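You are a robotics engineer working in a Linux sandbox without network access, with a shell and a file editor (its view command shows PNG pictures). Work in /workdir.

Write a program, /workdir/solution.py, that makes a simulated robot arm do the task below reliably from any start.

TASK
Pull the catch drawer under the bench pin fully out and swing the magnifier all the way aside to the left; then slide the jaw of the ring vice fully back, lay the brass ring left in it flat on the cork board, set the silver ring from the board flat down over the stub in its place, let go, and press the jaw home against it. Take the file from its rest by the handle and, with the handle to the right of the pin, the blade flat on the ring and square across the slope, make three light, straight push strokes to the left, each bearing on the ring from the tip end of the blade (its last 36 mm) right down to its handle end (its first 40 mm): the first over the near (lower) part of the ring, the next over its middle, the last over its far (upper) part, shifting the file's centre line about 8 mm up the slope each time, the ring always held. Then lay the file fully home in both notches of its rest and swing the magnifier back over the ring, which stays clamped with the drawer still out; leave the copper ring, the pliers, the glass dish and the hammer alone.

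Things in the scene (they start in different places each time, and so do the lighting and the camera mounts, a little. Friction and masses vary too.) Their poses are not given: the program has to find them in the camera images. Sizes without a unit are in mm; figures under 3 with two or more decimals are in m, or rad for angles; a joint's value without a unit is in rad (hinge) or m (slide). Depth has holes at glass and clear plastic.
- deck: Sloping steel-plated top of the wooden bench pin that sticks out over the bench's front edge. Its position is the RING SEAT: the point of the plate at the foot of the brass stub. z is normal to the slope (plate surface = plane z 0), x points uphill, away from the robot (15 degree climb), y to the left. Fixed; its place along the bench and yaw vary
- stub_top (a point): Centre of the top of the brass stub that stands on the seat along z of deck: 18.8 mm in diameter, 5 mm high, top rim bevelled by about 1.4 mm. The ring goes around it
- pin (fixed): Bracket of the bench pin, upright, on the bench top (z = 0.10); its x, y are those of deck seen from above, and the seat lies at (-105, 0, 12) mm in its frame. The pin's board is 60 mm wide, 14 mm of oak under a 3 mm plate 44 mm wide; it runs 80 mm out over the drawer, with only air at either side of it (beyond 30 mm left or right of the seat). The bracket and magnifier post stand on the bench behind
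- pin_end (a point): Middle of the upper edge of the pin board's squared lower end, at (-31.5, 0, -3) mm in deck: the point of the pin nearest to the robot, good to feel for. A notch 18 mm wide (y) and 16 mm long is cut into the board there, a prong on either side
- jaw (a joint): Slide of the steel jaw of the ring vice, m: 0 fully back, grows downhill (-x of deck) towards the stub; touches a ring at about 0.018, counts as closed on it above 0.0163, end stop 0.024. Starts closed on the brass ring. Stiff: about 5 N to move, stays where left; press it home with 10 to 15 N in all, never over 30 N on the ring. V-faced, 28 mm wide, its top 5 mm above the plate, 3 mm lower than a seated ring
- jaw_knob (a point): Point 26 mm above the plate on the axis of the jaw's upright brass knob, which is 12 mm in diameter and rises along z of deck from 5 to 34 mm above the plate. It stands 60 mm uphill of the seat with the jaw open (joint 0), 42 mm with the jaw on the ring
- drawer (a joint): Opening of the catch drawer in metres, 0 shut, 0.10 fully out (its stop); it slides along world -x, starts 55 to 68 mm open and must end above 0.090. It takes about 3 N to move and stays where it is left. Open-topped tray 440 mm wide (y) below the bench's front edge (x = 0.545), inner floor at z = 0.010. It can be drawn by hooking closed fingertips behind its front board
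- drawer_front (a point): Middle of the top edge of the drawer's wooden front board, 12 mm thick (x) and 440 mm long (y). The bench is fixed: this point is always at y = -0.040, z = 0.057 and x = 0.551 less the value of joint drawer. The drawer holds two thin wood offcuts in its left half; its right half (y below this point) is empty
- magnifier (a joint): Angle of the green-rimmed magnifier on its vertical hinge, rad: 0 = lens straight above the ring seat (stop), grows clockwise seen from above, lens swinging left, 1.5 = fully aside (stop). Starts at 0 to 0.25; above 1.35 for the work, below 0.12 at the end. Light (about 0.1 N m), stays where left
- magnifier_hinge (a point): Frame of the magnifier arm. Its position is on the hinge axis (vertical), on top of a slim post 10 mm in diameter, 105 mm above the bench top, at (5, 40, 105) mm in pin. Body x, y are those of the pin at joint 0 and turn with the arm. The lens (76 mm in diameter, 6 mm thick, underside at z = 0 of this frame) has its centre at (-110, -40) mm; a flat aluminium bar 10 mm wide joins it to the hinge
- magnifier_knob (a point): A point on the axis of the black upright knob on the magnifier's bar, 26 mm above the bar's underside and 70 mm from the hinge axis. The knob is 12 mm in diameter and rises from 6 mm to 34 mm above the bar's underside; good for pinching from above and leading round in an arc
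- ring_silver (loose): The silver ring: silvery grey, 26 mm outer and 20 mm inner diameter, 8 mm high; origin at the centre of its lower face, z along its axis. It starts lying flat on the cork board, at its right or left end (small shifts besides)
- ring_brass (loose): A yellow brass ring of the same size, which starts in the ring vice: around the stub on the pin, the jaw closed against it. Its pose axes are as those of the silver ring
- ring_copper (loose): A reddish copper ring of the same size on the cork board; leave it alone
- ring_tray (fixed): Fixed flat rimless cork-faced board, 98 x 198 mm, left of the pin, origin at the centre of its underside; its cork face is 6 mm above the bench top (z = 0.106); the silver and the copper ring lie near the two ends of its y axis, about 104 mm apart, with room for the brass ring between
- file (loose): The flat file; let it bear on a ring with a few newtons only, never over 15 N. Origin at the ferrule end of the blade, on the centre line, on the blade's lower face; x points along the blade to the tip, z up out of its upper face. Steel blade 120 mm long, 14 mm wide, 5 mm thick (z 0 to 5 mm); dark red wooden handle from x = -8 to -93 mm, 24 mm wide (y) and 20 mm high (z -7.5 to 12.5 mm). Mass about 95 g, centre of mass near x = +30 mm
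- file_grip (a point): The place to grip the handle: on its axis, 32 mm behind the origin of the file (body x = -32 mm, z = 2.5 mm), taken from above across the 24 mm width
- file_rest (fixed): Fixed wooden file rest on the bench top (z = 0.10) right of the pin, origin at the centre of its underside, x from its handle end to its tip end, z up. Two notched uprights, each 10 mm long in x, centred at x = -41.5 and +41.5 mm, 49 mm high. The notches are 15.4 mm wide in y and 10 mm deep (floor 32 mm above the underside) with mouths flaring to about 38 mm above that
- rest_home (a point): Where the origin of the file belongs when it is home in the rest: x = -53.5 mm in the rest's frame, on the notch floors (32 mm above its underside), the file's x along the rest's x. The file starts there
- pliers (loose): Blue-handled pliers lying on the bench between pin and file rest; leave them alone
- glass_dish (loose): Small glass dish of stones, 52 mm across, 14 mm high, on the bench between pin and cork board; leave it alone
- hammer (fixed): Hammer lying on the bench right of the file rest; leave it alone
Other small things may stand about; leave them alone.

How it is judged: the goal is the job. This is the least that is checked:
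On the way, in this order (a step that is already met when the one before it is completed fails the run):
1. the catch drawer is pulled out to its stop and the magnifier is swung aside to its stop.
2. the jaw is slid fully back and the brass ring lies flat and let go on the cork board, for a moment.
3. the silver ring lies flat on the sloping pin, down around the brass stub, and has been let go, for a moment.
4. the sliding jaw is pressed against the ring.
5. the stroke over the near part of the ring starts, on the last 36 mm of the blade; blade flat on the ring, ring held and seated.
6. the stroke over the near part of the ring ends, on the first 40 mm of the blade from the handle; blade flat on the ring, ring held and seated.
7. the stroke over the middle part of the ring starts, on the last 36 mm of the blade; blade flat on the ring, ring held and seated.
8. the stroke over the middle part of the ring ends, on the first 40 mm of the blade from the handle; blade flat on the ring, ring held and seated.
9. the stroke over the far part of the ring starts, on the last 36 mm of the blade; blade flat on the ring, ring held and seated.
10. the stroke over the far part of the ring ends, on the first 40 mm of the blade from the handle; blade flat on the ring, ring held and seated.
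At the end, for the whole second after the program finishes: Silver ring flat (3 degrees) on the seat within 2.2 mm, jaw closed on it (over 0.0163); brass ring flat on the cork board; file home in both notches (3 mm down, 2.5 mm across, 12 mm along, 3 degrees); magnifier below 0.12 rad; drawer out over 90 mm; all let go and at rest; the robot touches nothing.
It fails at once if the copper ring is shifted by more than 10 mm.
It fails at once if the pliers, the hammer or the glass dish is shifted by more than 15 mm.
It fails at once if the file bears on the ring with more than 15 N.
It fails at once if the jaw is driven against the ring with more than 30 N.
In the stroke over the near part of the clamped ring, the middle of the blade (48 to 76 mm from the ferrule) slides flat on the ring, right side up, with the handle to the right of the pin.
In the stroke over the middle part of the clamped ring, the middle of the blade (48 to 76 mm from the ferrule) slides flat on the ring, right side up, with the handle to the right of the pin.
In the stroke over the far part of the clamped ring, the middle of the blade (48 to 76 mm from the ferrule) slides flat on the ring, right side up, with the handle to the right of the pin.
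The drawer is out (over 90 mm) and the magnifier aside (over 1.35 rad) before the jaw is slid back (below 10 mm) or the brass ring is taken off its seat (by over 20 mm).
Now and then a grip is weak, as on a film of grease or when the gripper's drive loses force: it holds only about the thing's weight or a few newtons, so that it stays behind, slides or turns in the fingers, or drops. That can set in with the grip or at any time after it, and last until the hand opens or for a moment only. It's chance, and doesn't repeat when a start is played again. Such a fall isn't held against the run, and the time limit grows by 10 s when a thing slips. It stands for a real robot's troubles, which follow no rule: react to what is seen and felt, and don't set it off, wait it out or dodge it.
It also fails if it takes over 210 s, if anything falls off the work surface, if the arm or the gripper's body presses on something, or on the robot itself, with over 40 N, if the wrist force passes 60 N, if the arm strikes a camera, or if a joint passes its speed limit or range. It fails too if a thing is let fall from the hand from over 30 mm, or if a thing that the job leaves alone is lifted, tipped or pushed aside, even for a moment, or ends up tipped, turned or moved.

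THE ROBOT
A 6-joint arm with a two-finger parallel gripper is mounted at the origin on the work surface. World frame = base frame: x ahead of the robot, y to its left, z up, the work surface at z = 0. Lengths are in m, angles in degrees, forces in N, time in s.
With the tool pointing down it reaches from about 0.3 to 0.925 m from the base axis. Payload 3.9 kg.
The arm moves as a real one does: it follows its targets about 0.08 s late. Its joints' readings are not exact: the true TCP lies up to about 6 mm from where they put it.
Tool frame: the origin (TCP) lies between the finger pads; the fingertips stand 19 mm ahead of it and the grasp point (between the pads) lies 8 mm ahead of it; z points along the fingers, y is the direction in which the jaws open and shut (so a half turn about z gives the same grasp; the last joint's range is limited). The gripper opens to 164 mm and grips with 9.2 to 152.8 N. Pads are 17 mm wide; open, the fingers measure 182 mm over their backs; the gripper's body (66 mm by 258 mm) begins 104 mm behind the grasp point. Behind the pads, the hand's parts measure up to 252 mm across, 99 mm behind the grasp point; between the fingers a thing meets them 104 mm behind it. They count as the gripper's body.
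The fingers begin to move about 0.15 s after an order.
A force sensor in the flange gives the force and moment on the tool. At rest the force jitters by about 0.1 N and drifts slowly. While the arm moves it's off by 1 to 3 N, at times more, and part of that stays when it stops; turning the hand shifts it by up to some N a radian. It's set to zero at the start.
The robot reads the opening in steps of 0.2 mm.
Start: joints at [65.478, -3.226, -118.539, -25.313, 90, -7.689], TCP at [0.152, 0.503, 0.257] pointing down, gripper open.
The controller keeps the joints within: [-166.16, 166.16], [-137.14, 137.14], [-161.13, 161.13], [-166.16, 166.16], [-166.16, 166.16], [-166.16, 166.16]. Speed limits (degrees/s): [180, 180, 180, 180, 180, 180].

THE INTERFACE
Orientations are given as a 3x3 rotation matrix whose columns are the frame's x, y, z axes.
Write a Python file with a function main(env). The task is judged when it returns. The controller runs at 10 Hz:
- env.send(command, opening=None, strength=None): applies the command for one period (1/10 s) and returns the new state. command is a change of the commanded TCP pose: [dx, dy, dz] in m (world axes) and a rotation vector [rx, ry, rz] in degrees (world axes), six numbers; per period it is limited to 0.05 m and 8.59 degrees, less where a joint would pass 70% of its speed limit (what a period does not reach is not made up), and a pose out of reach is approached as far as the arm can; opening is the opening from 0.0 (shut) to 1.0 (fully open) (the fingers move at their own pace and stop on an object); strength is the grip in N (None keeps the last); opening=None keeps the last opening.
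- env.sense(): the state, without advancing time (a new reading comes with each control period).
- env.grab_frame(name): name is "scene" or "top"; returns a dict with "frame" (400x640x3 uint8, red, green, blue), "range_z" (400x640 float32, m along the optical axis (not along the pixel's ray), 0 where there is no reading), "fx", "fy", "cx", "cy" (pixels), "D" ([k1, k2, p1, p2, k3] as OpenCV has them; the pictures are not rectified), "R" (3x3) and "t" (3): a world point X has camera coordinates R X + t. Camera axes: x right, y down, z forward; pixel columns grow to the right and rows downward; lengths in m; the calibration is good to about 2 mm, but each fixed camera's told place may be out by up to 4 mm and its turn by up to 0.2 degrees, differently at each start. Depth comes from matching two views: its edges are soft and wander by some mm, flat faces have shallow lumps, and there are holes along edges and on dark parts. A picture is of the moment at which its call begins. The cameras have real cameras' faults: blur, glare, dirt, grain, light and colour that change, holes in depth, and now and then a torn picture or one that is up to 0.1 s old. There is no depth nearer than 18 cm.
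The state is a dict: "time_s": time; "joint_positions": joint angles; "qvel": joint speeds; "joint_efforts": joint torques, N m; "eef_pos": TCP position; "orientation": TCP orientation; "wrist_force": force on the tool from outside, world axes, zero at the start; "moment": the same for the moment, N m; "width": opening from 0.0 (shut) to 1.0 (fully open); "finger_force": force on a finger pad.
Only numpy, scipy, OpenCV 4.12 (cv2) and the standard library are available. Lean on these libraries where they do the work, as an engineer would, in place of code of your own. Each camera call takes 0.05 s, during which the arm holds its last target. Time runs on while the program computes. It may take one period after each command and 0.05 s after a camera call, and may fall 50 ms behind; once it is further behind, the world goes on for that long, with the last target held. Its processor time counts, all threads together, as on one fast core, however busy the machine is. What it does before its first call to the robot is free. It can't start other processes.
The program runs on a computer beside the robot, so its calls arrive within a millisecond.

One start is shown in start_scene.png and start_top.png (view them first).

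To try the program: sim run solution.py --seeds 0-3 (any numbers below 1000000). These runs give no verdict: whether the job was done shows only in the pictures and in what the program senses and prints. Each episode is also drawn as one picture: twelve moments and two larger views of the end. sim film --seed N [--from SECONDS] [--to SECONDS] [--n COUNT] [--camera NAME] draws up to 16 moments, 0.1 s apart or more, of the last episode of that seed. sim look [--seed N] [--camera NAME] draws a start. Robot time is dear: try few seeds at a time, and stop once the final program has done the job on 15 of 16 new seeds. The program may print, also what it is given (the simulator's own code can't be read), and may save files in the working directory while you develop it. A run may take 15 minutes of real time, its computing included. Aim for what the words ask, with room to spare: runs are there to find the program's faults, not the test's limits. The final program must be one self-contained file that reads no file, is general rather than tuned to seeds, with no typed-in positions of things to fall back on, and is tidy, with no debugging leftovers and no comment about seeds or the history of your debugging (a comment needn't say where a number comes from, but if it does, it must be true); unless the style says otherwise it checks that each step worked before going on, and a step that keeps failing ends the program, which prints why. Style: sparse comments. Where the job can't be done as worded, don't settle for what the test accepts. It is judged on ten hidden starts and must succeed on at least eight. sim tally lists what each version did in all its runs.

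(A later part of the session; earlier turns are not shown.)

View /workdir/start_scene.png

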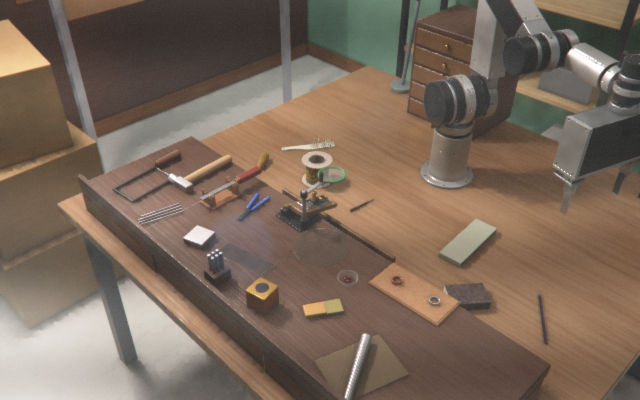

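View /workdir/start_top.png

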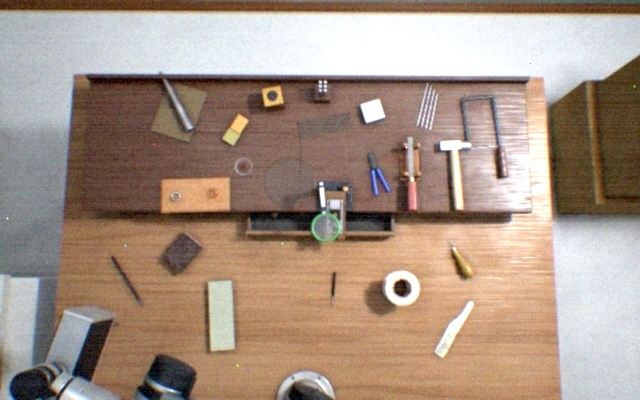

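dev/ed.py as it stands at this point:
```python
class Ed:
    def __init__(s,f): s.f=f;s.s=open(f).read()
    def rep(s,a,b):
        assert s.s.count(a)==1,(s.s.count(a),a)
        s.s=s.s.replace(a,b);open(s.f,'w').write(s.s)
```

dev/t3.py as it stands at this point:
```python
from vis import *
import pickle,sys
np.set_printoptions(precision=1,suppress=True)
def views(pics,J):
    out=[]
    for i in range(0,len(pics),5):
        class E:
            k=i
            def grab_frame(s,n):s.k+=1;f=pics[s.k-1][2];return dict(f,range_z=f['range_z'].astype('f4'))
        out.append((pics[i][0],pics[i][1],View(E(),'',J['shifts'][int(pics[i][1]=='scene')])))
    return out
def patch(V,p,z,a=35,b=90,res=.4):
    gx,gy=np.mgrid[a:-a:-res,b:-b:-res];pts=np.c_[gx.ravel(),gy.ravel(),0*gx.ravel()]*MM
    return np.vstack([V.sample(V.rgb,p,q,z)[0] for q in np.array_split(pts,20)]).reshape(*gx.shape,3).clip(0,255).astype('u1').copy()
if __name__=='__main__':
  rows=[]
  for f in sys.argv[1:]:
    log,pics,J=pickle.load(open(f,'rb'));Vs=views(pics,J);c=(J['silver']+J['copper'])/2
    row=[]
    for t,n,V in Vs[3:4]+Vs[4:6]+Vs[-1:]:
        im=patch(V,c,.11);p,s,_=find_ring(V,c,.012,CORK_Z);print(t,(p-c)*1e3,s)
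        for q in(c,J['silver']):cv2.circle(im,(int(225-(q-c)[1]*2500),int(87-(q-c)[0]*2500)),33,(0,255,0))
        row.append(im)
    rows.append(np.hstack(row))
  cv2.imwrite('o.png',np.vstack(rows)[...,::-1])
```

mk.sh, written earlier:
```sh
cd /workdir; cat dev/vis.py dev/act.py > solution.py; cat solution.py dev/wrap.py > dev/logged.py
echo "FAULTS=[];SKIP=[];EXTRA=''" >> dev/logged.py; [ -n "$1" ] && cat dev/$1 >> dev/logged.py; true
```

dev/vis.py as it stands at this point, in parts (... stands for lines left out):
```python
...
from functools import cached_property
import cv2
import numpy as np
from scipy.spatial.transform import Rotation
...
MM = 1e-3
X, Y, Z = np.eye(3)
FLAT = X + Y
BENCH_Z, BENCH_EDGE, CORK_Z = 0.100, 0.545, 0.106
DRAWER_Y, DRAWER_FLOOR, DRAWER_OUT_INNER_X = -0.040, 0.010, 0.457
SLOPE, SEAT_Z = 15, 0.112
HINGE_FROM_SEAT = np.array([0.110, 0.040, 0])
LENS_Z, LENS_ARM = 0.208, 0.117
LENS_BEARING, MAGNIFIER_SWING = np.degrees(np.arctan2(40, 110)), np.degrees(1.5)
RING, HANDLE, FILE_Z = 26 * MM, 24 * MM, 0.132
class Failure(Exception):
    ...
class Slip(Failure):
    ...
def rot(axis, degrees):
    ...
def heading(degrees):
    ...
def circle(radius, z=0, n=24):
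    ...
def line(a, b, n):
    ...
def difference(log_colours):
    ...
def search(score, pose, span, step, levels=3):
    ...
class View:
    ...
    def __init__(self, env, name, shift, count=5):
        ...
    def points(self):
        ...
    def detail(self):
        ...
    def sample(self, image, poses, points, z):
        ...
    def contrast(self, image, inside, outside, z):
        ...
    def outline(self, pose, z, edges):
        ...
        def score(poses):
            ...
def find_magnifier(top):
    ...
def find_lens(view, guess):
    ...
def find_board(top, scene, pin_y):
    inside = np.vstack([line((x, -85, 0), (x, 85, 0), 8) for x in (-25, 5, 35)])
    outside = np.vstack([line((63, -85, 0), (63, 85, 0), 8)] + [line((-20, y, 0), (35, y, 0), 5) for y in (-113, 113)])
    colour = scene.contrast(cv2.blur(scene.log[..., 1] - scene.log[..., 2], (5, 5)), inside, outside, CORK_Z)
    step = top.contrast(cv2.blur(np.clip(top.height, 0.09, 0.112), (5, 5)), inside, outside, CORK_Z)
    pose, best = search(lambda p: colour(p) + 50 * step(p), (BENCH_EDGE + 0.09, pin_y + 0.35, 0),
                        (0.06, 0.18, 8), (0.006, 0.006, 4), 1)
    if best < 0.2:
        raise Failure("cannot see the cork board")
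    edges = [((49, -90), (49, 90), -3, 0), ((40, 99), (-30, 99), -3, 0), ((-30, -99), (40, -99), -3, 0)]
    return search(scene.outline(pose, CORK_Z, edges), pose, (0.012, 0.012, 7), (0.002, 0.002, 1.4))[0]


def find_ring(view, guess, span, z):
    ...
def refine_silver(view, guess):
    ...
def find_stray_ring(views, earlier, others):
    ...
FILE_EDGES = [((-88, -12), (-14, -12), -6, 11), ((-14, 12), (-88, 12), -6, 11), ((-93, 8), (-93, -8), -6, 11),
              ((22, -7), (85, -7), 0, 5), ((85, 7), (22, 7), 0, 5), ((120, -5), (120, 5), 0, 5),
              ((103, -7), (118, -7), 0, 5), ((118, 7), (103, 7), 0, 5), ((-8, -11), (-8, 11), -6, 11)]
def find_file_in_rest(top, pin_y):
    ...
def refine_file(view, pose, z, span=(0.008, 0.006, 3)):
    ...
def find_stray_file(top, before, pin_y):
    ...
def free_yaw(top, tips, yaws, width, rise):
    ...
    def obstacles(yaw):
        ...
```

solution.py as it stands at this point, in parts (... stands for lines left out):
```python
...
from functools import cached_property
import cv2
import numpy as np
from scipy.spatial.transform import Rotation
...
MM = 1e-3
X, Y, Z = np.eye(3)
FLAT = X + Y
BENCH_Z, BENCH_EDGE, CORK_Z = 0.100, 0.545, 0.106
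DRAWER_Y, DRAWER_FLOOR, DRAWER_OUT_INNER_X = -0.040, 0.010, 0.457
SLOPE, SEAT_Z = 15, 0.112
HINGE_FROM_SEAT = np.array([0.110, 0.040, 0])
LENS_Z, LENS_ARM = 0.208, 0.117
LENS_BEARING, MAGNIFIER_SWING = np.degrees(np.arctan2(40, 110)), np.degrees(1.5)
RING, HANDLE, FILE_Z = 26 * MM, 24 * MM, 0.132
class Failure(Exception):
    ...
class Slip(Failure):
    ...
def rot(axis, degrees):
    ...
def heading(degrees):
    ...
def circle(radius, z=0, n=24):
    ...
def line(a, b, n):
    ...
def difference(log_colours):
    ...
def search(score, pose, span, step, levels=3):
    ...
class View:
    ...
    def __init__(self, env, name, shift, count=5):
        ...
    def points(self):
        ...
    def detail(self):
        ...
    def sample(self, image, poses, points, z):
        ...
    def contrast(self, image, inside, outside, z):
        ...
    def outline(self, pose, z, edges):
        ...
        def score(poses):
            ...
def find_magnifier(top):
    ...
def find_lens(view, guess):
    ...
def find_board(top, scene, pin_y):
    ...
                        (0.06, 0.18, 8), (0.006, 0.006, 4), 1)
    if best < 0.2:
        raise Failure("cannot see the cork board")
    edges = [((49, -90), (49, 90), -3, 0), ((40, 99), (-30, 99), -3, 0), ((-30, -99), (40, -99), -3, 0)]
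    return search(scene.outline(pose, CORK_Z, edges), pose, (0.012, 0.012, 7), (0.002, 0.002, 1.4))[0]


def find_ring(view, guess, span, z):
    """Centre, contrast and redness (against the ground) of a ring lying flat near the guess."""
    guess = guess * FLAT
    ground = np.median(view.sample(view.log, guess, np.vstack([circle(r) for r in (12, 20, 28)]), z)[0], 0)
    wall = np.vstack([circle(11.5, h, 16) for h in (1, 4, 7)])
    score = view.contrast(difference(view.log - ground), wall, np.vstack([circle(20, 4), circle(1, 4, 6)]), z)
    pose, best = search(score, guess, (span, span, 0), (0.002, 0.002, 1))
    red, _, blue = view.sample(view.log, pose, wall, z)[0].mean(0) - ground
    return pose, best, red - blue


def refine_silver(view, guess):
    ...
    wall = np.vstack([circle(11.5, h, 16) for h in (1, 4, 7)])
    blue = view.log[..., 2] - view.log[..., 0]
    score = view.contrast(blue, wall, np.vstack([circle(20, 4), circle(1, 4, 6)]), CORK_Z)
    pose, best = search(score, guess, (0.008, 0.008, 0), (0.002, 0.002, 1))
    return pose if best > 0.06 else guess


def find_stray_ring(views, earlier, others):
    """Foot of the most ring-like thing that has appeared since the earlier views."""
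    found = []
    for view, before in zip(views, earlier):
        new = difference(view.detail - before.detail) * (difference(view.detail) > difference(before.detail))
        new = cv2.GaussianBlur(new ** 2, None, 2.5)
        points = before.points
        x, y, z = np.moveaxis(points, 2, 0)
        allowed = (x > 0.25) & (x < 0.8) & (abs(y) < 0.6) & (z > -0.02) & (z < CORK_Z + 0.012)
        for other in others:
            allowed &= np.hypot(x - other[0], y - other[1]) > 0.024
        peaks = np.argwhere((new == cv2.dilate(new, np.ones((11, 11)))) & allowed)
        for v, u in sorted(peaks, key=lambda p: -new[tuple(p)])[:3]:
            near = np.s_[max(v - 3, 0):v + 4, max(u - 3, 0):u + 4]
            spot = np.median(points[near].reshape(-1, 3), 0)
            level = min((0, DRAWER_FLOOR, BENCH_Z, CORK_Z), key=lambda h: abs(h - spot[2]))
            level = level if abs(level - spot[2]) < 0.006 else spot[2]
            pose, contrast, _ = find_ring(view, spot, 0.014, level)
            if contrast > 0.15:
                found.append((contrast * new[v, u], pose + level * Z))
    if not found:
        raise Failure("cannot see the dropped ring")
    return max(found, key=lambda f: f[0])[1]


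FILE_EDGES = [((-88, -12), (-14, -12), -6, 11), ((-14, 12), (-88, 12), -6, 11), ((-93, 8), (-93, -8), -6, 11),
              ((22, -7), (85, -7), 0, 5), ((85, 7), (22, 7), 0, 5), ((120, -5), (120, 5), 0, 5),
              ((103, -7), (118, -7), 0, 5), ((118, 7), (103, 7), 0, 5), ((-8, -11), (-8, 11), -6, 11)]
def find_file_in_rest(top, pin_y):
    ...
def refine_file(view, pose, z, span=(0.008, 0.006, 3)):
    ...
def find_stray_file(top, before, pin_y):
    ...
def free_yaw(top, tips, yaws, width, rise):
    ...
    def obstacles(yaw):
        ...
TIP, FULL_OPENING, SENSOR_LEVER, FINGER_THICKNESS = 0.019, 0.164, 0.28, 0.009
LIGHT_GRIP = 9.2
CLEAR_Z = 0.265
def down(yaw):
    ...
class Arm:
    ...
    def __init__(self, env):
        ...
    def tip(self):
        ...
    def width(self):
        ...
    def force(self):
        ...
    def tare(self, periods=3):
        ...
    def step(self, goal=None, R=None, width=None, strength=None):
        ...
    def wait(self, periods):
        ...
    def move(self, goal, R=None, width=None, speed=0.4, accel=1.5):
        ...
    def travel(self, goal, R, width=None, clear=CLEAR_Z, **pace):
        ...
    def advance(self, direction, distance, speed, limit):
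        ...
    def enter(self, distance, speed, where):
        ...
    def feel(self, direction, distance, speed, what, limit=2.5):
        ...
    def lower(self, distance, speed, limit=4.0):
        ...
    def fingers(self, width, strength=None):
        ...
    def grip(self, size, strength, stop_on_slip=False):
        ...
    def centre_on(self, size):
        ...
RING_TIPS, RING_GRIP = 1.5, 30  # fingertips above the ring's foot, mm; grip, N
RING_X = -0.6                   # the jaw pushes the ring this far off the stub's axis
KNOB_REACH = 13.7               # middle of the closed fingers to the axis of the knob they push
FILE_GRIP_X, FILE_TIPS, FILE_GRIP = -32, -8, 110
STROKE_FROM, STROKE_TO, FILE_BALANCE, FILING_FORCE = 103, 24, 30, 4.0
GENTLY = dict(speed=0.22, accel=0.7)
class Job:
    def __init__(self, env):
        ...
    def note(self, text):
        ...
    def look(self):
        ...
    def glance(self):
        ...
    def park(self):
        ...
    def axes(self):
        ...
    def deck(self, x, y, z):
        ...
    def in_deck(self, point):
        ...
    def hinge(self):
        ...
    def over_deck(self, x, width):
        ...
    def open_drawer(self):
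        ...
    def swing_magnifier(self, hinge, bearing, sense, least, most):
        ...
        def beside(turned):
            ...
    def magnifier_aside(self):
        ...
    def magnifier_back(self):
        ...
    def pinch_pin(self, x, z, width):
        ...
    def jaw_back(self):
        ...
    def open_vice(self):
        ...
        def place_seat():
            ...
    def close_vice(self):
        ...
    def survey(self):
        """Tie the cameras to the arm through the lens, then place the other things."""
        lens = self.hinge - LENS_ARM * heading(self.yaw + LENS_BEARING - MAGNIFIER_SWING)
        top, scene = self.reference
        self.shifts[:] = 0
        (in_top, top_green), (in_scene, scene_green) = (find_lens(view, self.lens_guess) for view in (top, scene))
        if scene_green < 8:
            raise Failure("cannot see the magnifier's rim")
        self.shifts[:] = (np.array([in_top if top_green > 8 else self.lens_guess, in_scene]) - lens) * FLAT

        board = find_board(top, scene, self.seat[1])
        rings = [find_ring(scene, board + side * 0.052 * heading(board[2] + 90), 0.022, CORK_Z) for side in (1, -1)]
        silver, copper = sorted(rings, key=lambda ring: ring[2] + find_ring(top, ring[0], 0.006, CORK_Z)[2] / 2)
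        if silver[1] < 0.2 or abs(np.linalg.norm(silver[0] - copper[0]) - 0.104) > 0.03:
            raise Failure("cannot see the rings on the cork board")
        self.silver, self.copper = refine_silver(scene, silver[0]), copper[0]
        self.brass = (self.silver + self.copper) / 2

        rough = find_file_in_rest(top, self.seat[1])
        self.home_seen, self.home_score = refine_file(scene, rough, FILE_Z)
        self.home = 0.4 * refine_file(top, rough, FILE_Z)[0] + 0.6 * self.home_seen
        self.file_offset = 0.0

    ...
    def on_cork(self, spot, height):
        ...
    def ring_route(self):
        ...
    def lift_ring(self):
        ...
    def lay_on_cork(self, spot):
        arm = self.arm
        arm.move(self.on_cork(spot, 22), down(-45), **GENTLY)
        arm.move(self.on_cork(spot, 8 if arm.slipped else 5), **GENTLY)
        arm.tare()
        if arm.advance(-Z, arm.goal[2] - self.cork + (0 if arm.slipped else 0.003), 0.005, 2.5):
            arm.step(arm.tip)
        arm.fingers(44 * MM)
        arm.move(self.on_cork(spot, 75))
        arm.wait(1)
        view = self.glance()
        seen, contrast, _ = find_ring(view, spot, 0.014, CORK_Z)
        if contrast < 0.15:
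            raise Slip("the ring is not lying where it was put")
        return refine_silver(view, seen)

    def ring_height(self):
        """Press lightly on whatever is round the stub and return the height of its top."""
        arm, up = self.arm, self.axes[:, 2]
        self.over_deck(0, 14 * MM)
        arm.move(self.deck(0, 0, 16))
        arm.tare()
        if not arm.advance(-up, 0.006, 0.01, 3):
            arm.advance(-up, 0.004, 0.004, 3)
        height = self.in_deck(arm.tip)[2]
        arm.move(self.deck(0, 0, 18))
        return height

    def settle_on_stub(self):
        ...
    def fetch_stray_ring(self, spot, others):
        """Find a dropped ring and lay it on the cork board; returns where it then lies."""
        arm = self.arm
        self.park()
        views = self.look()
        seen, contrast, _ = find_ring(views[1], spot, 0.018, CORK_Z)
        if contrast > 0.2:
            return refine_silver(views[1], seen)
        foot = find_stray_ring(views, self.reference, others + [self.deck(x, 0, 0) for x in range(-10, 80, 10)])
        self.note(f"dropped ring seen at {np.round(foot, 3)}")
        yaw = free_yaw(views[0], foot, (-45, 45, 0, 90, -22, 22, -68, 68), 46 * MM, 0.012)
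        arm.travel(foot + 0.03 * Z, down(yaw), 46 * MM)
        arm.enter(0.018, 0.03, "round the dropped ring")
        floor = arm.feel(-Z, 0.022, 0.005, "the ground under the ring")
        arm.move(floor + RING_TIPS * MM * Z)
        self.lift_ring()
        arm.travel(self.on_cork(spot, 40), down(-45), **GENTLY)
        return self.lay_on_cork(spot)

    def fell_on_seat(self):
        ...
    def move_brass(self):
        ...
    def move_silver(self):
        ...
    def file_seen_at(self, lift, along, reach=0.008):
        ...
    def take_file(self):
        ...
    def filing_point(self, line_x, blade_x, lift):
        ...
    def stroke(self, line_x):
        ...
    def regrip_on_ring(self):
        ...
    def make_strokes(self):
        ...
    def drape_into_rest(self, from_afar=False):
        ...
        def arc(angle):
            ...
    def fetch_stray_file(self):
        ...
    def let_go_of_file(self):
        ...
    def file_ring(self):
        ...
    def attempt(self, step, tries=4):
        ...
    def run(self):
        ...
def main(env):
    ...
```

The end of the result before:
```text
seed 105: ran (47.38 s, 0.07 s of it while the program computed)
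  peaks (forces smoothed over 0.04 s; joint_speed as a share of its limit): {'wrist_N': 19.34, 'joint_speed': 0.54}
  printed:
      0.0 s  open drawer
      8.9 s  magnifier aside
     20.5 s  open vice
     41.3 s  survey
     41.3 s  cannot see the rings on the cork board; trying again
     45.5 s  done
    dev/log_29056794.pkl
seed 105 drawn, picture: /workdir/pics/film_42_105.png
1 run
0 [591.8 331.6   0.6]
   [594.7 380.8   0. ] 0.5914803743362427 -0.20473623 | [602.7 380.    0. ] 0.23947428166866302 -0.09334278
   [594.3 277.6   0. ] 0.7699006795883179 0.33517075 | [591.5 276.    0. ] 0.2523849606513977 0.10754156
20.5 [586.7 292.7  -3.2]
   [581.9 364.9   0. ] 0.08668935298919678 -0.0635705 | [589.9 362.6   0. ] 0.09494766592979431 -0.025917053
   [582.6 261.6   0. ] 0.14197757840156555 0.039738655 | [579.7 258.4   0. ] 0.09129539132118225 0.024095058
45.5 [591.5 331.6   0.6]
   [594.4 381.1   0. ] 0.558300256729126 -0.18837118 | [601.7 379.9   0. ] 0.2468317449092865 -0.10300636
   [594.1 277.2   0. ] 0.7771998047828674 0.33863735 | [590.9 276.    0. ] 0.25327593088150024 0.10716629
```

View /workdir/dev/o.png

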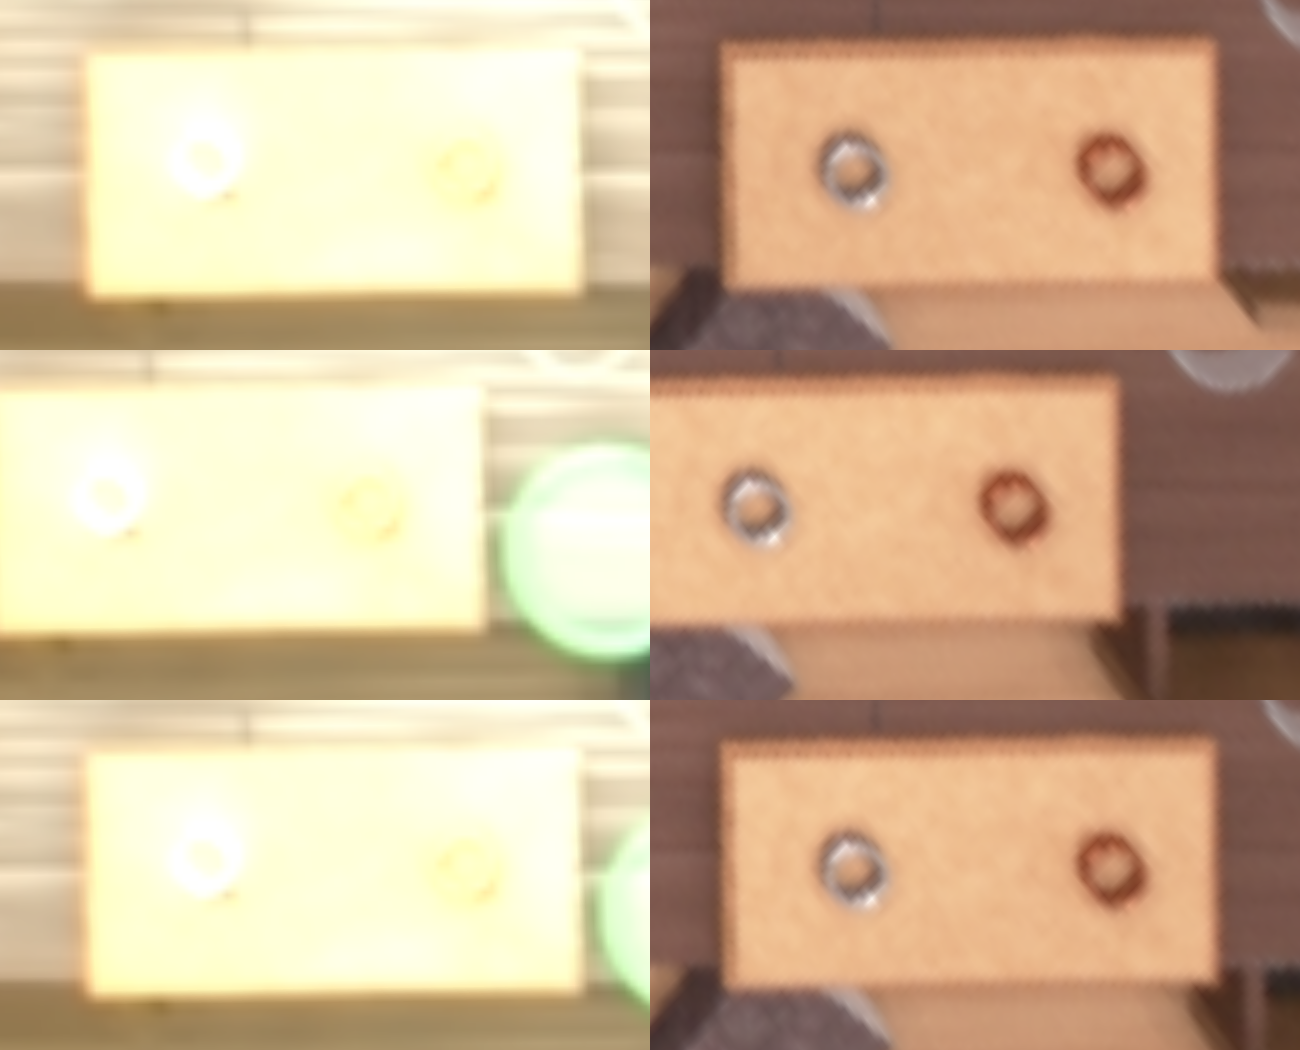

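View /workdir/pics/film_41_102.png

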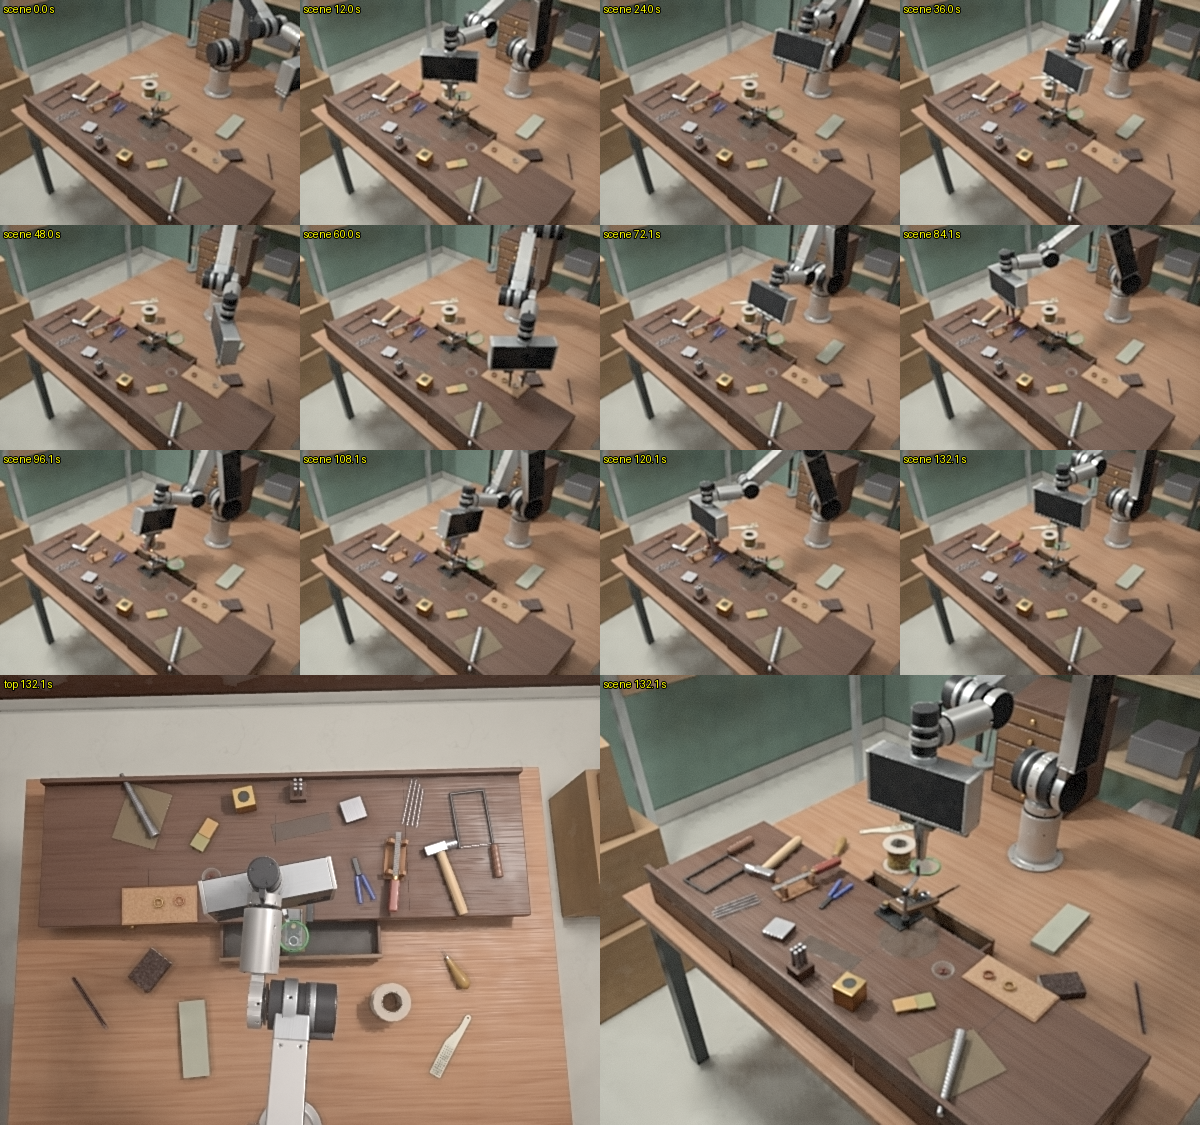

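```bash
cd /workdir/dev; python3 - <<'E'
from ed import Ed
v=Ed('vis.py')
v.rep("line((x, -85, 0), (x, 85, 0), 8) for x in (-25, 5, 35)","line((x, -90, 0), (x, 90, 0), 6) for x in (-25, -5, 15, 38)")
v.rep("[line((63, -85, 0), (63, 85, 0), 8)] + [line((-20, y, 0), (35, y, 0), 5) for y in (-113, 113)]","[line((61, -85, 0), (61, 85, 0), 8)] + [line((-20, y, 0), (35, y, 0), 5) for y in (-111, 111)]")
v.rep('''    step = top.contrast(cv2.blur(np.clip(top.height, 0.09, 0.112), (5, 5)), inside, outside, CORK_Z)
''','''    level = abs(top.height - BENCH_Z) < 0.02
    height = np.where(level, top.height, np.median(top.height[level]))
    step = top.contrast(cv2.blur(height, (5, 5)), inside, outside, CORK_Z)
''')
E
cat > t7.py <<'E'
from t3 import *
import glob,v
sets=[]
for f in sorted(glob.glob('log_*.pkl')):
    log,pics,J=pickle.load(open(f,'rb'));Vs=views(pics[:20],J)
    if 'silver' in J: sets+=[(f,Vs[2][2],Vs[3][2],J['seat'][1])]
for c in v.load():
    class E:
        i=0
        def grab_frame(s,n):s.i+=1;return c[n][s.i-1]
    sets.append(('cap',View(E(),'top',np.zeros(3)),View(E(),'scene',np.zeros(3)),-.02))
for f,T,S,y in sets:
    b=find_board(T,S,y);o=[]
    for sg in(1,-1):
        g=b+sg*.052*heading(b[2]+90);p,s,r=find_ring(S,g,.022,CORK_Z);o.append('%s %.2f %+.2f'%((p-g)[:2]*1e3,s,r+find_ring(T,p,.006,CORK_Z)[2]/2))
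    print(f,b*[1e3,1e3,1],*o,sep=' | ')
E
python3 t7.py
```

```text
log_26812411.pkl | [589.  333.5  -0.6] | [ 4.  -1.5] 0.37 +0.15 | [ 2.9 -3.5] 0.29 -0.21
log_26965821.pkl | [589.  333.4  -0.6] | [ 3.7 -1.5] 0.37 +0.15 | [ 2.8 -3.5] 0.29 -0.21
log_26975525.pkl | [593.  338.8  -5.8] | [-3.7 -0.8] 0.84 +0.46 | [-3.2  0.5] 0.51 -0.40
log_27128033.pkl | [597.3 335.8  -4.6] | [-2.8 -1.7] 0.54 +0.33 | [ 0.  -3.2] 0.59 -0.47
log_27128471.pkl | [585.3 335.1  -5.8] | [-2.8 -2. ] 0.61 +0.39 | [-11.5  -0.3] 0.22 -0.26
log_27128520.pkl | [599.  338.1  -2. ] | [ 5.2 -3.7] 0.49 -0.44 | [ 6.8 -1.1] 0.51 +0.28
log_27134598.pkl | [585.8 334.6  -4.8] | [ 0.5 -1.7] 0.53 -0.41 | [ 4.5 -3.7] 0.72 +0.36
log_27257616.pkl | [597.3 333.2  -2.2] | [-3.7 -2. ] 0.51 -0.64 | [-0.5  4.3] 0.54 +0.05
log_27264548.pkl | [589.5 343.6   4. ] | [-4.  -2.3] 0.41 -0.32 | [4.8 0.3] 0.73 +0.32
log_27813670.pkl | [592.7 328.3   4.8] | [-0.8  0. ] 0.49 -0.15 | [1.2 3.2] 0.72 +0.50
log_27815480.pkl | [589.3 346.4  -5.4] | [1.1 2. ] 0.52 +0.33 | [ 3.5 -2.3] 0.68 -0.47
log_27818147.pkl | [594.5 343.4   5.8] | [-2.8 -5.2] 0.47 +0.05 | [-5.7 -1.2] 0.45 +0.14
log_28060255.pkl | [585.6 344.7  -6.6] | [ 6.6 -4.5] 0.81 +0.40 | [8.  2.8] 0.42 -0.32
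log_28113863.pkl | [585.6 344.7  -6.6] | [ 6.6 -4.5] 0.81 +0.40 | [8.  2.8] 0.42 -0.32
log_28242389.pkl | [593.  335.2   3.2] | [-7.7  1.2] 0.53 -0.40 | [0.5 2.8] 0.68 +0.38
log_28498390.pkl | [593.  327.8  -1.6] | [6.5 2. ] 0.50 -0.28 | [-0.5  6.8] 0.64 +0.28
log_28695747.pkl | [593.5 325.2   4.6] | [ 3.7 -1.5] 0.46 -0.29 | [-4.8  4.5] 0.47 +0.14
log_29056794.pkl | [591.8 331.6   0.6] | [ 3.3 -2.8] 0.56 -0.23 | [ 1.5 -2.5] 0.78 +0.39
cap | [588.2 329.2  -4.9] | [ 0.5 -1.7] 0.53 -0.43 | [ 4.8 -3.7] 0.72 +0.36
cap | [596.5 342.5  -5.8] | [-4.  -1.1] 0.84 +0.46 | [-3.4  0.3] 0.52 -0.41
cap | [588.2 339.1   3.2] | [-6.   1.7] 0.67 +0.40 | [1.5 1.5] 0.45 -0.23
cap | [593.3 333.1  -0.8] | [ 3.7 -2. ] 0.64 +0.36 | [ 3.2 -4. ] 0.51 -0.20
cap | [602.5 331.7  -1.9] | [ 5.7 -4. ] 0.59 -0.47 | [ 5.7 -1.5] 0.54 +0.35
cap | [585.9 338.9   4.2] | [-3.7 -2. ] 0.48 -0.33 | [5.2 0.5] 0.75 +0.31
cap | [594.2 328.5  -4.6] | [-2.9 -1.5] 0.56 +0.34 | [ 0.3 -2.5] 0.67 -0.54
cap | [584.5 326.3  -5.8] | [-2.3 -1.2] 0.88 +0.59 | [-2.8  4. ] 0.44 -0.01
cap | [595.3 343.7   6. ] | [-2.5 -4.9] 0.46 +0.05 | [-5.7 -1.2] 0.43 +0.14
cap | [601.5 327.5  -2.2] | [-5.1 -3.1] 0.53 -0.70 | [-1.1  4. ] 0.54 +0.13
cap | [587.3 338.   -5.6] | [1.1 2. ] 0.52 +0.32 | [ 3.5 -2.5] 0.68 -0.48
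cap | [595.5 327.5   4.8] | [-0.8  0. ] 0.50 -0.16 | [1.2 3.5] 0.71 +0.49
cap | [594.5 326.5  -5.2] | [ 1.5 -2. ] 0.43 -0.33 | [7.7 4. ] 0.68 +0.38
cap | [595.5 327.2  -1.8] | [6.3 1.7] 0.48 -0.26 | [-0.5  6.8] 0.66 +0.28
cap | [585.  340.8  -6.8] | [ 6.8 -4.8] 0.82 +0.40 | [8.3 2.3] 0.43 -0.32
cap | [596.2 335.2   3.2] | [-7.2  0.8] 0.55 -0.37 | [0.5 2. ] 0.71 +0.41
```

```bash
cd /workdir/dev; cat > t8.py <<'E'
exec(open('t7.py').read().split('for f,T,S,y in sets')[0])
ims=[]
def blue(view,g,span):
    wall = np.vstack([circle(11.5, h, 16) for h in (1, 4, 7)])
    im = view.log[..., 2] - view.log[..., 0]
    return search(view.contrast(im, wall, np.vstack([circle(20, 4), circle(1, 4, 6)]), CORK_Z), g*FLAT, (span, span, 0), (0.002, 0.002, 1))
for f,T,S,y in sets[1:]:
    b=find_board(T,S,y);o=[];R=[]
    for sg in(1,-1):
        g=b+sg*.052*heading(b[2]+90);p,s,r=find_ring(S,g,.018,CORK_Z);q,s2=blue(S,g,.018);R.append((s2,q,p))
        o.append('%s %.2f %+.2f blue %.2f top %.2f'%((q-p)[:2]*1e3,s,r,s2,blue(T,q,.006)[1]))
    print(f[:12],*o,sep=' | ')
    _,q,p=max(R,key=lambda r:r[0]);im=patch(S,q,.11,30,30,.3);cv2.circle(im,(100,100),43,(0,255,0));ims.append(im)
ims=ims[:32];cv2.imwrite('o.png',np.vstack([np.hstack(ims[i:i+8]) for i in range(0,32,8)])[...,::-1])
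E
python3 t8.py
```

View /workdir/dev/o.png

```text
log_26965821 | [-13.2   2. ] 0.37 +0.04 blue 0.03 top 0.06 | [-3.7 -1.7] 0.29 -0.16 blue 0.19 top 0.11
log_26975525 | [10.5  2.6] 0.84 +0.37 blue 0.09 top 0.05 | [-2. -1.] 0.51 -0.24 blue 0.28 top 0.26
log_27128033 | [-8.3 -4.3] 0.54 +0.22 blue 0.08 top 0.03 | [-0.8 -0.5] 0.59 -0.34 blue 0.37 top 0.20
log_27128471 | [-6.4 -7.5] 0.61 +0.34 blue 0.09 top -0.01 | [2.3 2. ] 0.22 -0.16 blue 0.22 top 0.15
log_27128520 | [-2.  -1.1] 0.49 -0.37 blue 0.44 top 0.13 | [-19.6  19.9] 0.51 +0.20 blue 0.07 top 0.04
log_27134598 | [-2.5 -0.5] 0.53 -0.21 blue 0.26 top 0.33 | [10.3  4.1] 0.72 +0.27 blue 0.08 top 0.05
log_27257616 | [-1.8 -1.2] 0.51 -0.33 blue 0.39 top 0.55 | [-10.  -8.] 0.54 +0.23 blue 0.10 top 0.31
log_27264548 | [-2.3 -1.7] 0.41 -0.22 blue 0.29 top 0.18 | [-4.8 -9.8] 0.73 +0.21 blue 0.06 top 0.05
log_27813670 | [-3.5 -1.7] 0.49 -0.16 blue 0.26 top 0.03 | [6.  8.8] 0.72 +0.34 blue 0.08 top 0.04
log_27815480 | [-10.3  -5.7] 0.52 +0.26 blue 0.14 top 0.00 | [-1.2 -0.9] 0.68 -0.46 blue 0.47 top 0.03
log_27818147 | [-7.2 -2.3] 0.47 +0.05 blue 0.13 top 0.00 | [ 21.7 -19. ] 0.45 +0.10 blue 0.03 top 0.05
log_28060255 | [9.4 4. ] 0.81 +0.39 blue 0.08 top 0.09 | [-3.7 -2. ] 0.42 -0.11 blue 0.21 top 0.34
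log_28113863 | [9.4 4. ] 0.81 +0.39 blue 0.08 top 0.09 | [-3.7 -2. ] 0.42 -0.11 blue 0.21 top 0.34
log_28242389 | [-2.3 -1.7] 0.53 -0.29 blue 0.34 top 0.18 | [-5.8 -9.9] 0.68 +0.28 blue 0.13 top 0.03
log_28498390 | [-3.9 -3.1] 0.50 -0.18 blue 0.27 top 0.17 | [-10.3  -3.7] 0.64 +0.20 blue 0.05 top 0.03
log_28695747 | [-2.  -2.5] 0.46 -0.23 blue 0.25 top 0.10 | [-13.2   0.3] 0.47 +0.05 blue 0.03 top 0.03
log_29056794 | [-2.8 -1.7] 0.56 -0.18 blue 0.25 top 0.12 | [11.  -2.6] 0.78 +0.33 blue 0.07 top 0.00
cap | [-2.2 -0.3] 0.53 -0.23 blue 0.27 top 0.35 | [10.   4.4] 0.72 +0.27 blue 0.08 top 0.05
cap | [10.8  2.5] 0.84 +0.36 blue 0.09 top 0.07 | [-2.2 -1.1] 0.52 -0.25 blue 0.29 top 0.27
cap | [-10.   -6.2] 0.67 +0.30 blue 0.07 top 0.07 | [-3.2 -0.7] 0.45 -0.19 blue 0.27 top 0.03
cap | [-12.    0.6] 0.64 +0.24 blue 0.07 top 0.05 | [-4.7 -2. ] 0.51 -0.15 blue 0.24 top 0.10
cap | [-2.  -1.1] 0.59 -0.38 blue 0.43 top 0.15 | [5.4 8.7] 0.54 +0.26 blue 0.07 top 0.03
cap | [-2.  -1.7] 0.48 -0.23 blue 0.28 top 0.19 | [7.3 9.4] 0.75 +0.21 blue 0.06 top 0.05
cap | [-9.9 -1.8] 0.56 +0.23 blue 0.10 top 0.03 | [-0.8 -0.7] 0.67 -0.42 blue 0.45 top 0.22
cap | [6.8 9.5] 0.88 +0.47 blue 0.09 top 0.05 | [-7.5 -2.8] 0.44 +0.02 blue 0.16 top 0.10
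cap | [-7.2 -2.3] 0.46 +0.05 blue 0.13 top 0.00 | [ 23.8 -19. ] 0.43 +0.09 blue 0.03 top 0.01
cap | [-0.4 -0.1] 0.53 -0.38 blue 0.40 top 0.56 | [-10.1  -7.7] 0.54 +0.24 blue 0.10 top 0.23
cap | [-10.6  -5.6] 0.52 +0.25 blue 0.13 top -0.00 | [-1.  -0.7] 0.68 -0.46 blue 0.47 top 0.03
cap | [-3.5 -1.7] 0.50 -0.17 blue 0.26 top 0.04 | [6.  8.8] 0.71 +0.33 blue 0.08 top 0.04
cap | [-2.9 -2.5] 0.43 -0.22 blue 0.29 top 0.26 | [10.6  2.8] 0.68 +0.22 blue 0.06 top 0.03
cap | [-3.7 -2.9] 0.48 -0.17 blue 0.27 top 0.17 | [-10.3  -5.6] 0.66 +0.21 blue 0.06 top 0.03
cap | [9.5 4. ] 0.82 +0.39 blue 0.09 top 0.12 | [-3.5 -1.8] 0.43 -0.13 blue 0.21 top 0.34
cap | [-2.3 -1.7] 0.55 -0.29 blue 0.35 top 0.17 | [-6.5 -8.5] 0.71 +0.31 blue 0.11 top 0.02
```

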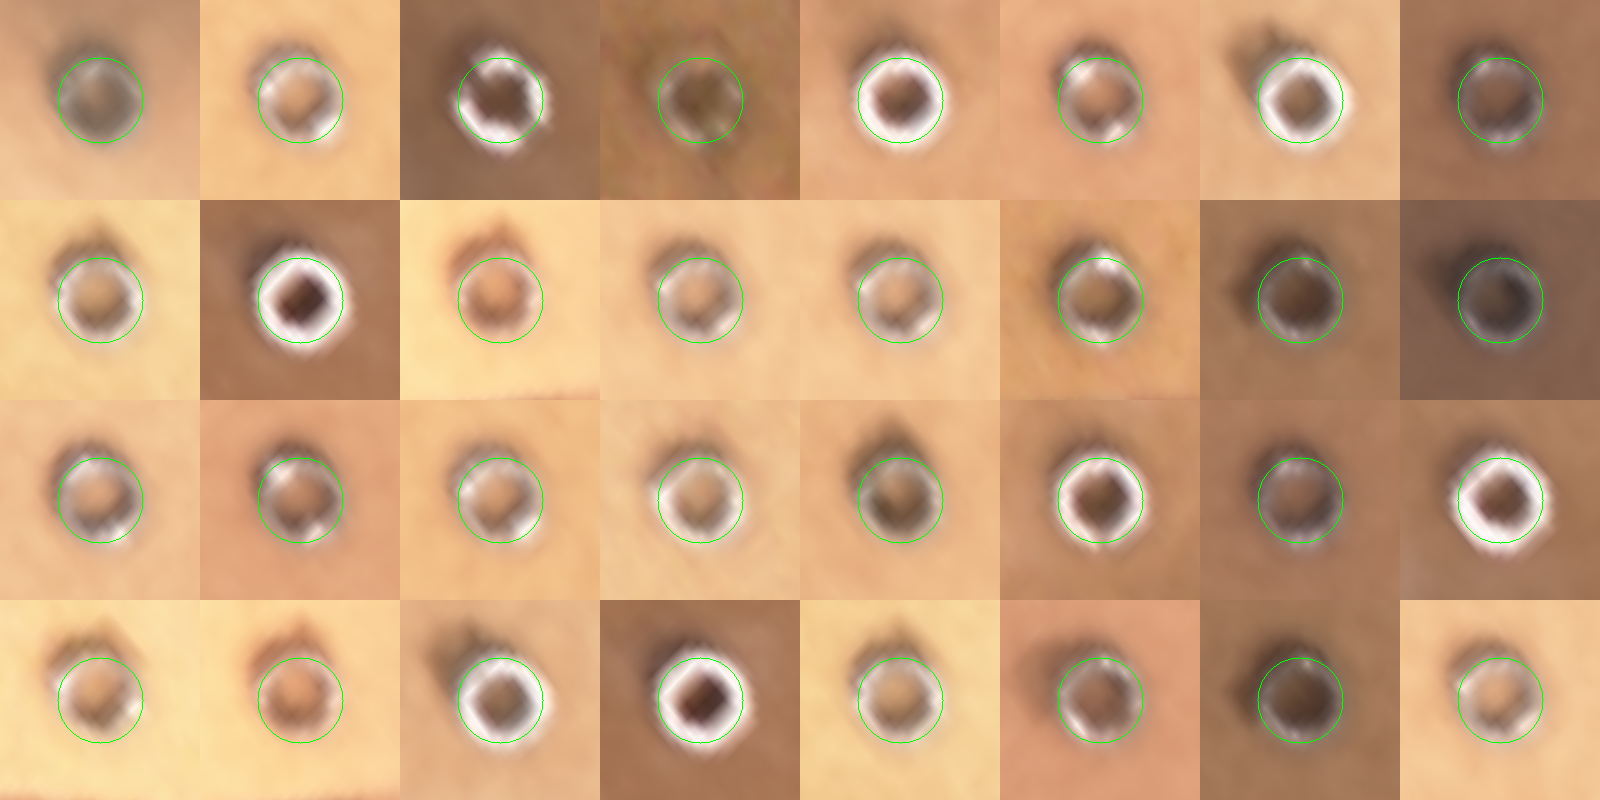

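```bash
cd /workdir/dev; python3 - <<'E'
from ed import Ed
v=Ed('vis.py');a=Ed('act.py')
s=v.s;i=s.index('def find_ring(');j=s.index('def find_stray_ring(')
v.rep(s[i:j],'''RING_WALL = np.vstack([circle(11.5, h, 16) for h in (1, 4, 7)])
RING_GROUND = np.vstack([circle(20, 4), circle(1, 4, 6)])


def match_ring(view, image, guess, span, z):
    return search(view.contrast(image, RING_WALL, RING_GROUND, z), guess * FLAT, (span, span, 0), (0.002, 0.002, 1))


def find_ring(view, guess, span, z):
    """Centre, contrast and redness (against the ground) of a ring lying flat near the guess."""
    around = np.vstack([circle(r) for r in (12, 20, 28)])
    ground = np.median(view.sample(view.log, guess * FLAT, around, z)[0], 0)
    pose, best = match_ring(view, difference(view.log - ground), guess, span, z)
    red, _, blue = view.sample(view.log, pose, RING_WALL, z)[0].mean(0) - ground
    return pose, best, red - blue


def find_silver(view, guess, span):
    """Centre and contrast of a silver ring on the cork, by hue alone, which shadows do not shift."""
    return match_ring(view, view.log[..., 2] - view.log[..., 0], guess, span, CORK_Z)


def find_on_cork(view, guess):
    """Centre of the ring lying near the guess, or None."""
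    pose, contrast, _ = find_ring(view, guess, 0.016, CORK_Z)
    silver, blueness = find_silver(view, guess, 0.016)
    if blueness > 0.12:
        return silver
    return pose if contrast > 0.11 else None


def find_rings(top, scene, board):
    """Centres of the silver and the copper ring."""
    ends = []
    for side in (1, -1):
        guess = board + side * 0.052 * heading(board[2] + 90)
        pose, _, redness = find_ring(scene, guess, 0.02, CORK_Z)
        silver, blueness = find_silver(scene, guess, 0.02)
        ends.append((blueness - redness - find_ring(top, pose, 0.006, CORK_Z)[2] / 2, blueness, silver, pose))
    (_, _, _, copper), (_, blueness, silver, _) = sorted(ends, key=lambda end: end[0])
    if blueness < 0.07 or abs(np.linalg.norm(silver - copper) - 0.104) > 0.03:
        raise Failure("cannot see the rings on the cork board")
    return silver, copper


''')
s=a.s;i=s.index('        board = find_board');j=s.index('        self.brass = (self')
a.rep(s[i:j],"        self.silver, self.copper = find_rings(top, scene, find_board(top, scene, self.seat[1]))\n")
s=a.s;i=s.index('        view = self.glance()');j=s.index('    def ring_height')
a.rep(s[i:j],'''        seen = find_on_cork(self.glance(), spot)
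        if seen is None:
            raise Slip("the ring is not lying where it was put")
        return seen

''')
a.rep('''        seen, contrast, _ = find_ring(views[1], spot, 0.018, CORK_Z)
        if contrast > 0.2:
            return refine_silver(views[1], seen)
''','''        seen = find_on_cork(views[1], spot)
        if seen is not None:
            return seen
''')
E
cat > t8.py <<'E'
exec(open('t7.py').read().split('for f,T,S,y in sets')[0])
for f,T,S,y in sets[1:]:
    s,c=find_rings(T,S,find_board(T,S,y));m=(s+c)/2
    print(f[:12],s[:2]*1e3,find_on_cork(S,m),'%.2f %.2f'%(find_ring(S,m,.016,CORK_Z)[1],find_silver(S,m,.016)[1]),(find_on_cork(S,s)-s)[:2]*1e3)
E
python3 t8.py; sh mk.sh; cd ..; awk 'length>120' solution.py; sim run solution.py --seeds 200-207 | grep -vE ' s  (open|magnifier|survey|move|close|file ring)|printed'
```

```text
log_26965821 [587.5 276.2] None 0.06 0.01 [0. 0.]
log_26975525 [582.5 286.6] None 0.03 0.03 [0. 0.]
log_27128033 [592.4 280.3] None 0.06 0.02 [0. 0.]
log_27128471 [570.9 285. ] None 0.06 0.02 [0. 0.]
log_27128520 [604.1 385.2] None 0.05 0.01 [0. 0.]
log_27134598 [588.2 384.2] None 0.03 0.01 [0. 0.]
log_27257616 [593.8 382. ] None 0.06 0.03 [0. 0.]
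log_27264548 [579.5 391.5] None 0.03 0.02 [0. 0.]
log_27813670 [584.  378.5] None 0.04 0.05 [0. 0.]
log_27815480 [586.7 291.4] None 0.03 0.01 [0. 0.]
log_27818147 [579.2 387.7] None 0.02 0.02 [0. 0.]
log_28060255 [584.  293.8] None 0.03 0.03 [0. 0.]
log_28113863 [584.  293.8] None 0.03 0.03 [0. 0.]
log_28242389 [580.1 386.6] None 0.04 0.02 [0. 0.]
log_28498390 [597.  378.7] None 0.03 0.03 [0. 0.]
log_28695747 [591. 373.] None 0.02 0.00 [0. 0.]
log_29056794 [591.8 379.1] None 0.05 0.03 [0. 0.]
cap [590.9 379. ] None 0.04 0.01 [0. 0.]
cap [585.8 289.9] None 0.03 0.02 [0. 0.]
cap [589.4 288. ] None 0.05 0.02 [0. 0.]
cap [591.1 275.1] None 0.05 0.01 [0. 0.]
cap [607.9 378.5] None 0.03 0.02 [0. 0.]
cap [576.4 387.1] None 0.04 0.02 [0. 0.]
cap [589.6 273.4] None 0.08 0.03 [0. 0.]
cap [568.9 275.8] None 0.03 0.03 [0. 0.]
cap [580.2 388.2] None 0.03 0.01 [0. 0.]
cap [598.  376.3] None 0.06 0.03 [0. 0.]
cap [584.7 283. ] None 0.04 0.01 [0. 0.]
cap [586.8 377.7] None 0.03 0.04 [0. 0.]
cap [597.9 373.8] None 0.03 0.03 [0. 0.]
cap [599.8 378. ] None 0.03 0.02 [0. 0.]
cap [583.6 289.6] None 0.04 0.03 [0. 0.]
cap [583.8 386.2] None 0.04 0.02 [0. 0.]
seed 200: ran (129.35 s)
  peaks (forces smoothed over 0.04 s; joint_speed as a share of its limit): {'wrist_N': 22.96, 'joint_speed': 0.55}
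     74.7 s  fingers stop 8.1 mm above the seat
     80.0 s  jaw pressed home with 10.6 N after 19.3 mm
     96.5 s  stroke -8 mm up the slope, 2.8 to 6.2 N
    104.5 s  stroke +0 mm up the slope, 3.0 to 5.5 N
    112.7 s  stroke +8 mm up the slope, 3.2 to 6.5 N
    119.3 s  file home, +0.1 mm along its rest
    128.1 s  done
seed 201: ran (127.25 s)
  peaks (forces smoothed over 0.04 s; joint_speed as a share of its limit): {'wrist_N': 16.64, 'joint_speed': 0.53}
     72.8 s  fingers stop 7.8 mm above the seat
     78.5 s  jaw pressed home with 11.1 N after 19.5 mm
     94.8 s  stroke -8 mm up the slope, 3.1 to 6.3 N
    102.7 s  stroke +0 mm up the slope, 2.8 to 5.3 N
    110.6 s  stroke +8 mm up the slope, 3.2 to 5.5 N
    117.3 s  file home, -0.4 mm along its rest
    126.0 s  done
seed 202: ran (127.25 s)
  peaks (forces smoothed over 0.04 s; joint_speed as a share of its limit): {'wrist_N': 22.43, 'joint_speed': 0.55}
     73.2 s  fingers stop 7.9 mm above the seat
     78.8 s  jaw pressed home with 10.9 N after 19.4 mm
     94.9 s  stroke -8 mm up the slope, 2.7 to 5.7 N
    102.7 s  stroke +0 mm up the slope, 2.8 to 5.7 N
    110.6 s  stroke +8 mm up the slope, 2.6 to 6.1 N
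    117.1 s  file home, -0.4 mm along its rest
    126.0 s  done
seed 203: ran (130.13 s, 0.18 s of it while the program computed)
  peaks (forces smoothed over 0.04 s; joint_speed as a share of its limit): {'wrist_N': 19.41, 'joint_speed': 0.55}
     73.5 s  fingers stop 7.8 mm above the seat
     79.0 s  jaw pressed home with 10.8 N after 19.4 mm
     84.2 s  the blade did not come up with the handle; trying again
     93.0 s  dropped file seen at [ 0.652 -0.289  0.141]
    107.0 s  dropped file seen at [ 0.652 -0.289  0.141]
    121.0 s  dropped file seen at [ 0.653 -0.29   0.137]
    stopped: file ring keeps failing: closed on 30.0 mm instead of 24 mm
seed 204: ran (132.9 s)
  peaks (forces smoothed over 0.04 s; joint_speed as a share of its limit): {'wrist_N': 22.9, 'joint_speed': 0.53}
     73.2 s  fingers stop 8.1 mm above the seat
     78.8 s  jaw pressed home with 11.3 N after 19.4 mm
     83.2 s  the grip weakened; trying again
    100.2 s  stroke -8 mm up the slope, 2.9 to 5.3 N
    108.2 s  stroke +0 mm up the slope, 2.5 to 5.5 N
    116.0 s  stroke +8 mm up the slope, 3.2 to 5.8 N
    122.7 s  file home, +0.3 mm along its rest
    131.6 s  done
seed 205: ran (127.65 s)
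  peaks (forces smoothed over 0.04 s; joint_speed as a share of its limit): {'wrist_N': 19.09, 'joint_speed': 0.53}
     73.5 s  fingers stop 8.1 mm above the seat
     79.0 s  jaw pressed home with 10.8 N after 19.3 mm
     95.2 s  stroke -8 mm up the slope, 2.8 to 5.8 N
    103.2 s  stroke +0 mm up the slope, 3.3 to 5.8 N
    111.1 s  stroke +8 mm up the slope, 2.9 to 5.4 N
    117.6 s  file home, +0.0 mm along its rest
    126.3 s  done
seed 206: ran (127.55 s)
  peaks (forces smoothed over 0.04 s; joint_speed as a share of its limit): {'wrist_N': 15.16, 'joint_speed': 0.55}
     73.3 s  fingers stop 7.8 mm above the seat
     78.8 s  jaw pressed home with 11.0 N after 19.4 mm
     95.1 s  stroke -8 mm up the slope, 3.3 to 5.8 N
    102.9 s  stroke +0 mm up the slope, 2.3 to 5.3 N
    110.9 s  stroke +8 mm up the slope, 3.2 to 5.6 N
    117.4 s  file home, -0.9 mm along its rest
    126.2 s  done
seed 207: ran (128.95 s)
  peaks (forces smoothed over 0.04 s; joint_speed as a share of its limit): {'wrist_N': 19.2, 'joint_speed': 0.56}
     74.2 s  fingers stop 7.9 mm above the seat
     79.8 s  jaw pressed home with 11.1 N after 19.5 mm
     96.3 s  stroke -8 mm up the slope, 3.4 to 5.8 N
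    104.3 s  stroke +0 mm up the slope, 3.3 to 5.5 N
    112.3 s  stroke +8 mm up the slope, 3.2 to 5.5 N
    119.0 s  file home, +0.1 mm along its rest
    127.7 s  done
seed 200 drawn, picture: /workdir/pics/film_50_200.png
seed 201 drawn, picture: /workdir/pics/film_50_201.png
seed 202 drawn, picture: /workdir/pics/film_50_202.png
seed 203 drawn, picture: /workdir/pics/film_50_203.png
seed 204 drawn, picture: /workdir/pics/film_50_204.png
seed 205 drawn, picture: /workdir/pics/film_50_205.png
seed 206 drawn, picture: /workdir/pics/film_50_206.png
seed 207 drawn, picture: /workdir/pics/film_50_207.png
8 run
```

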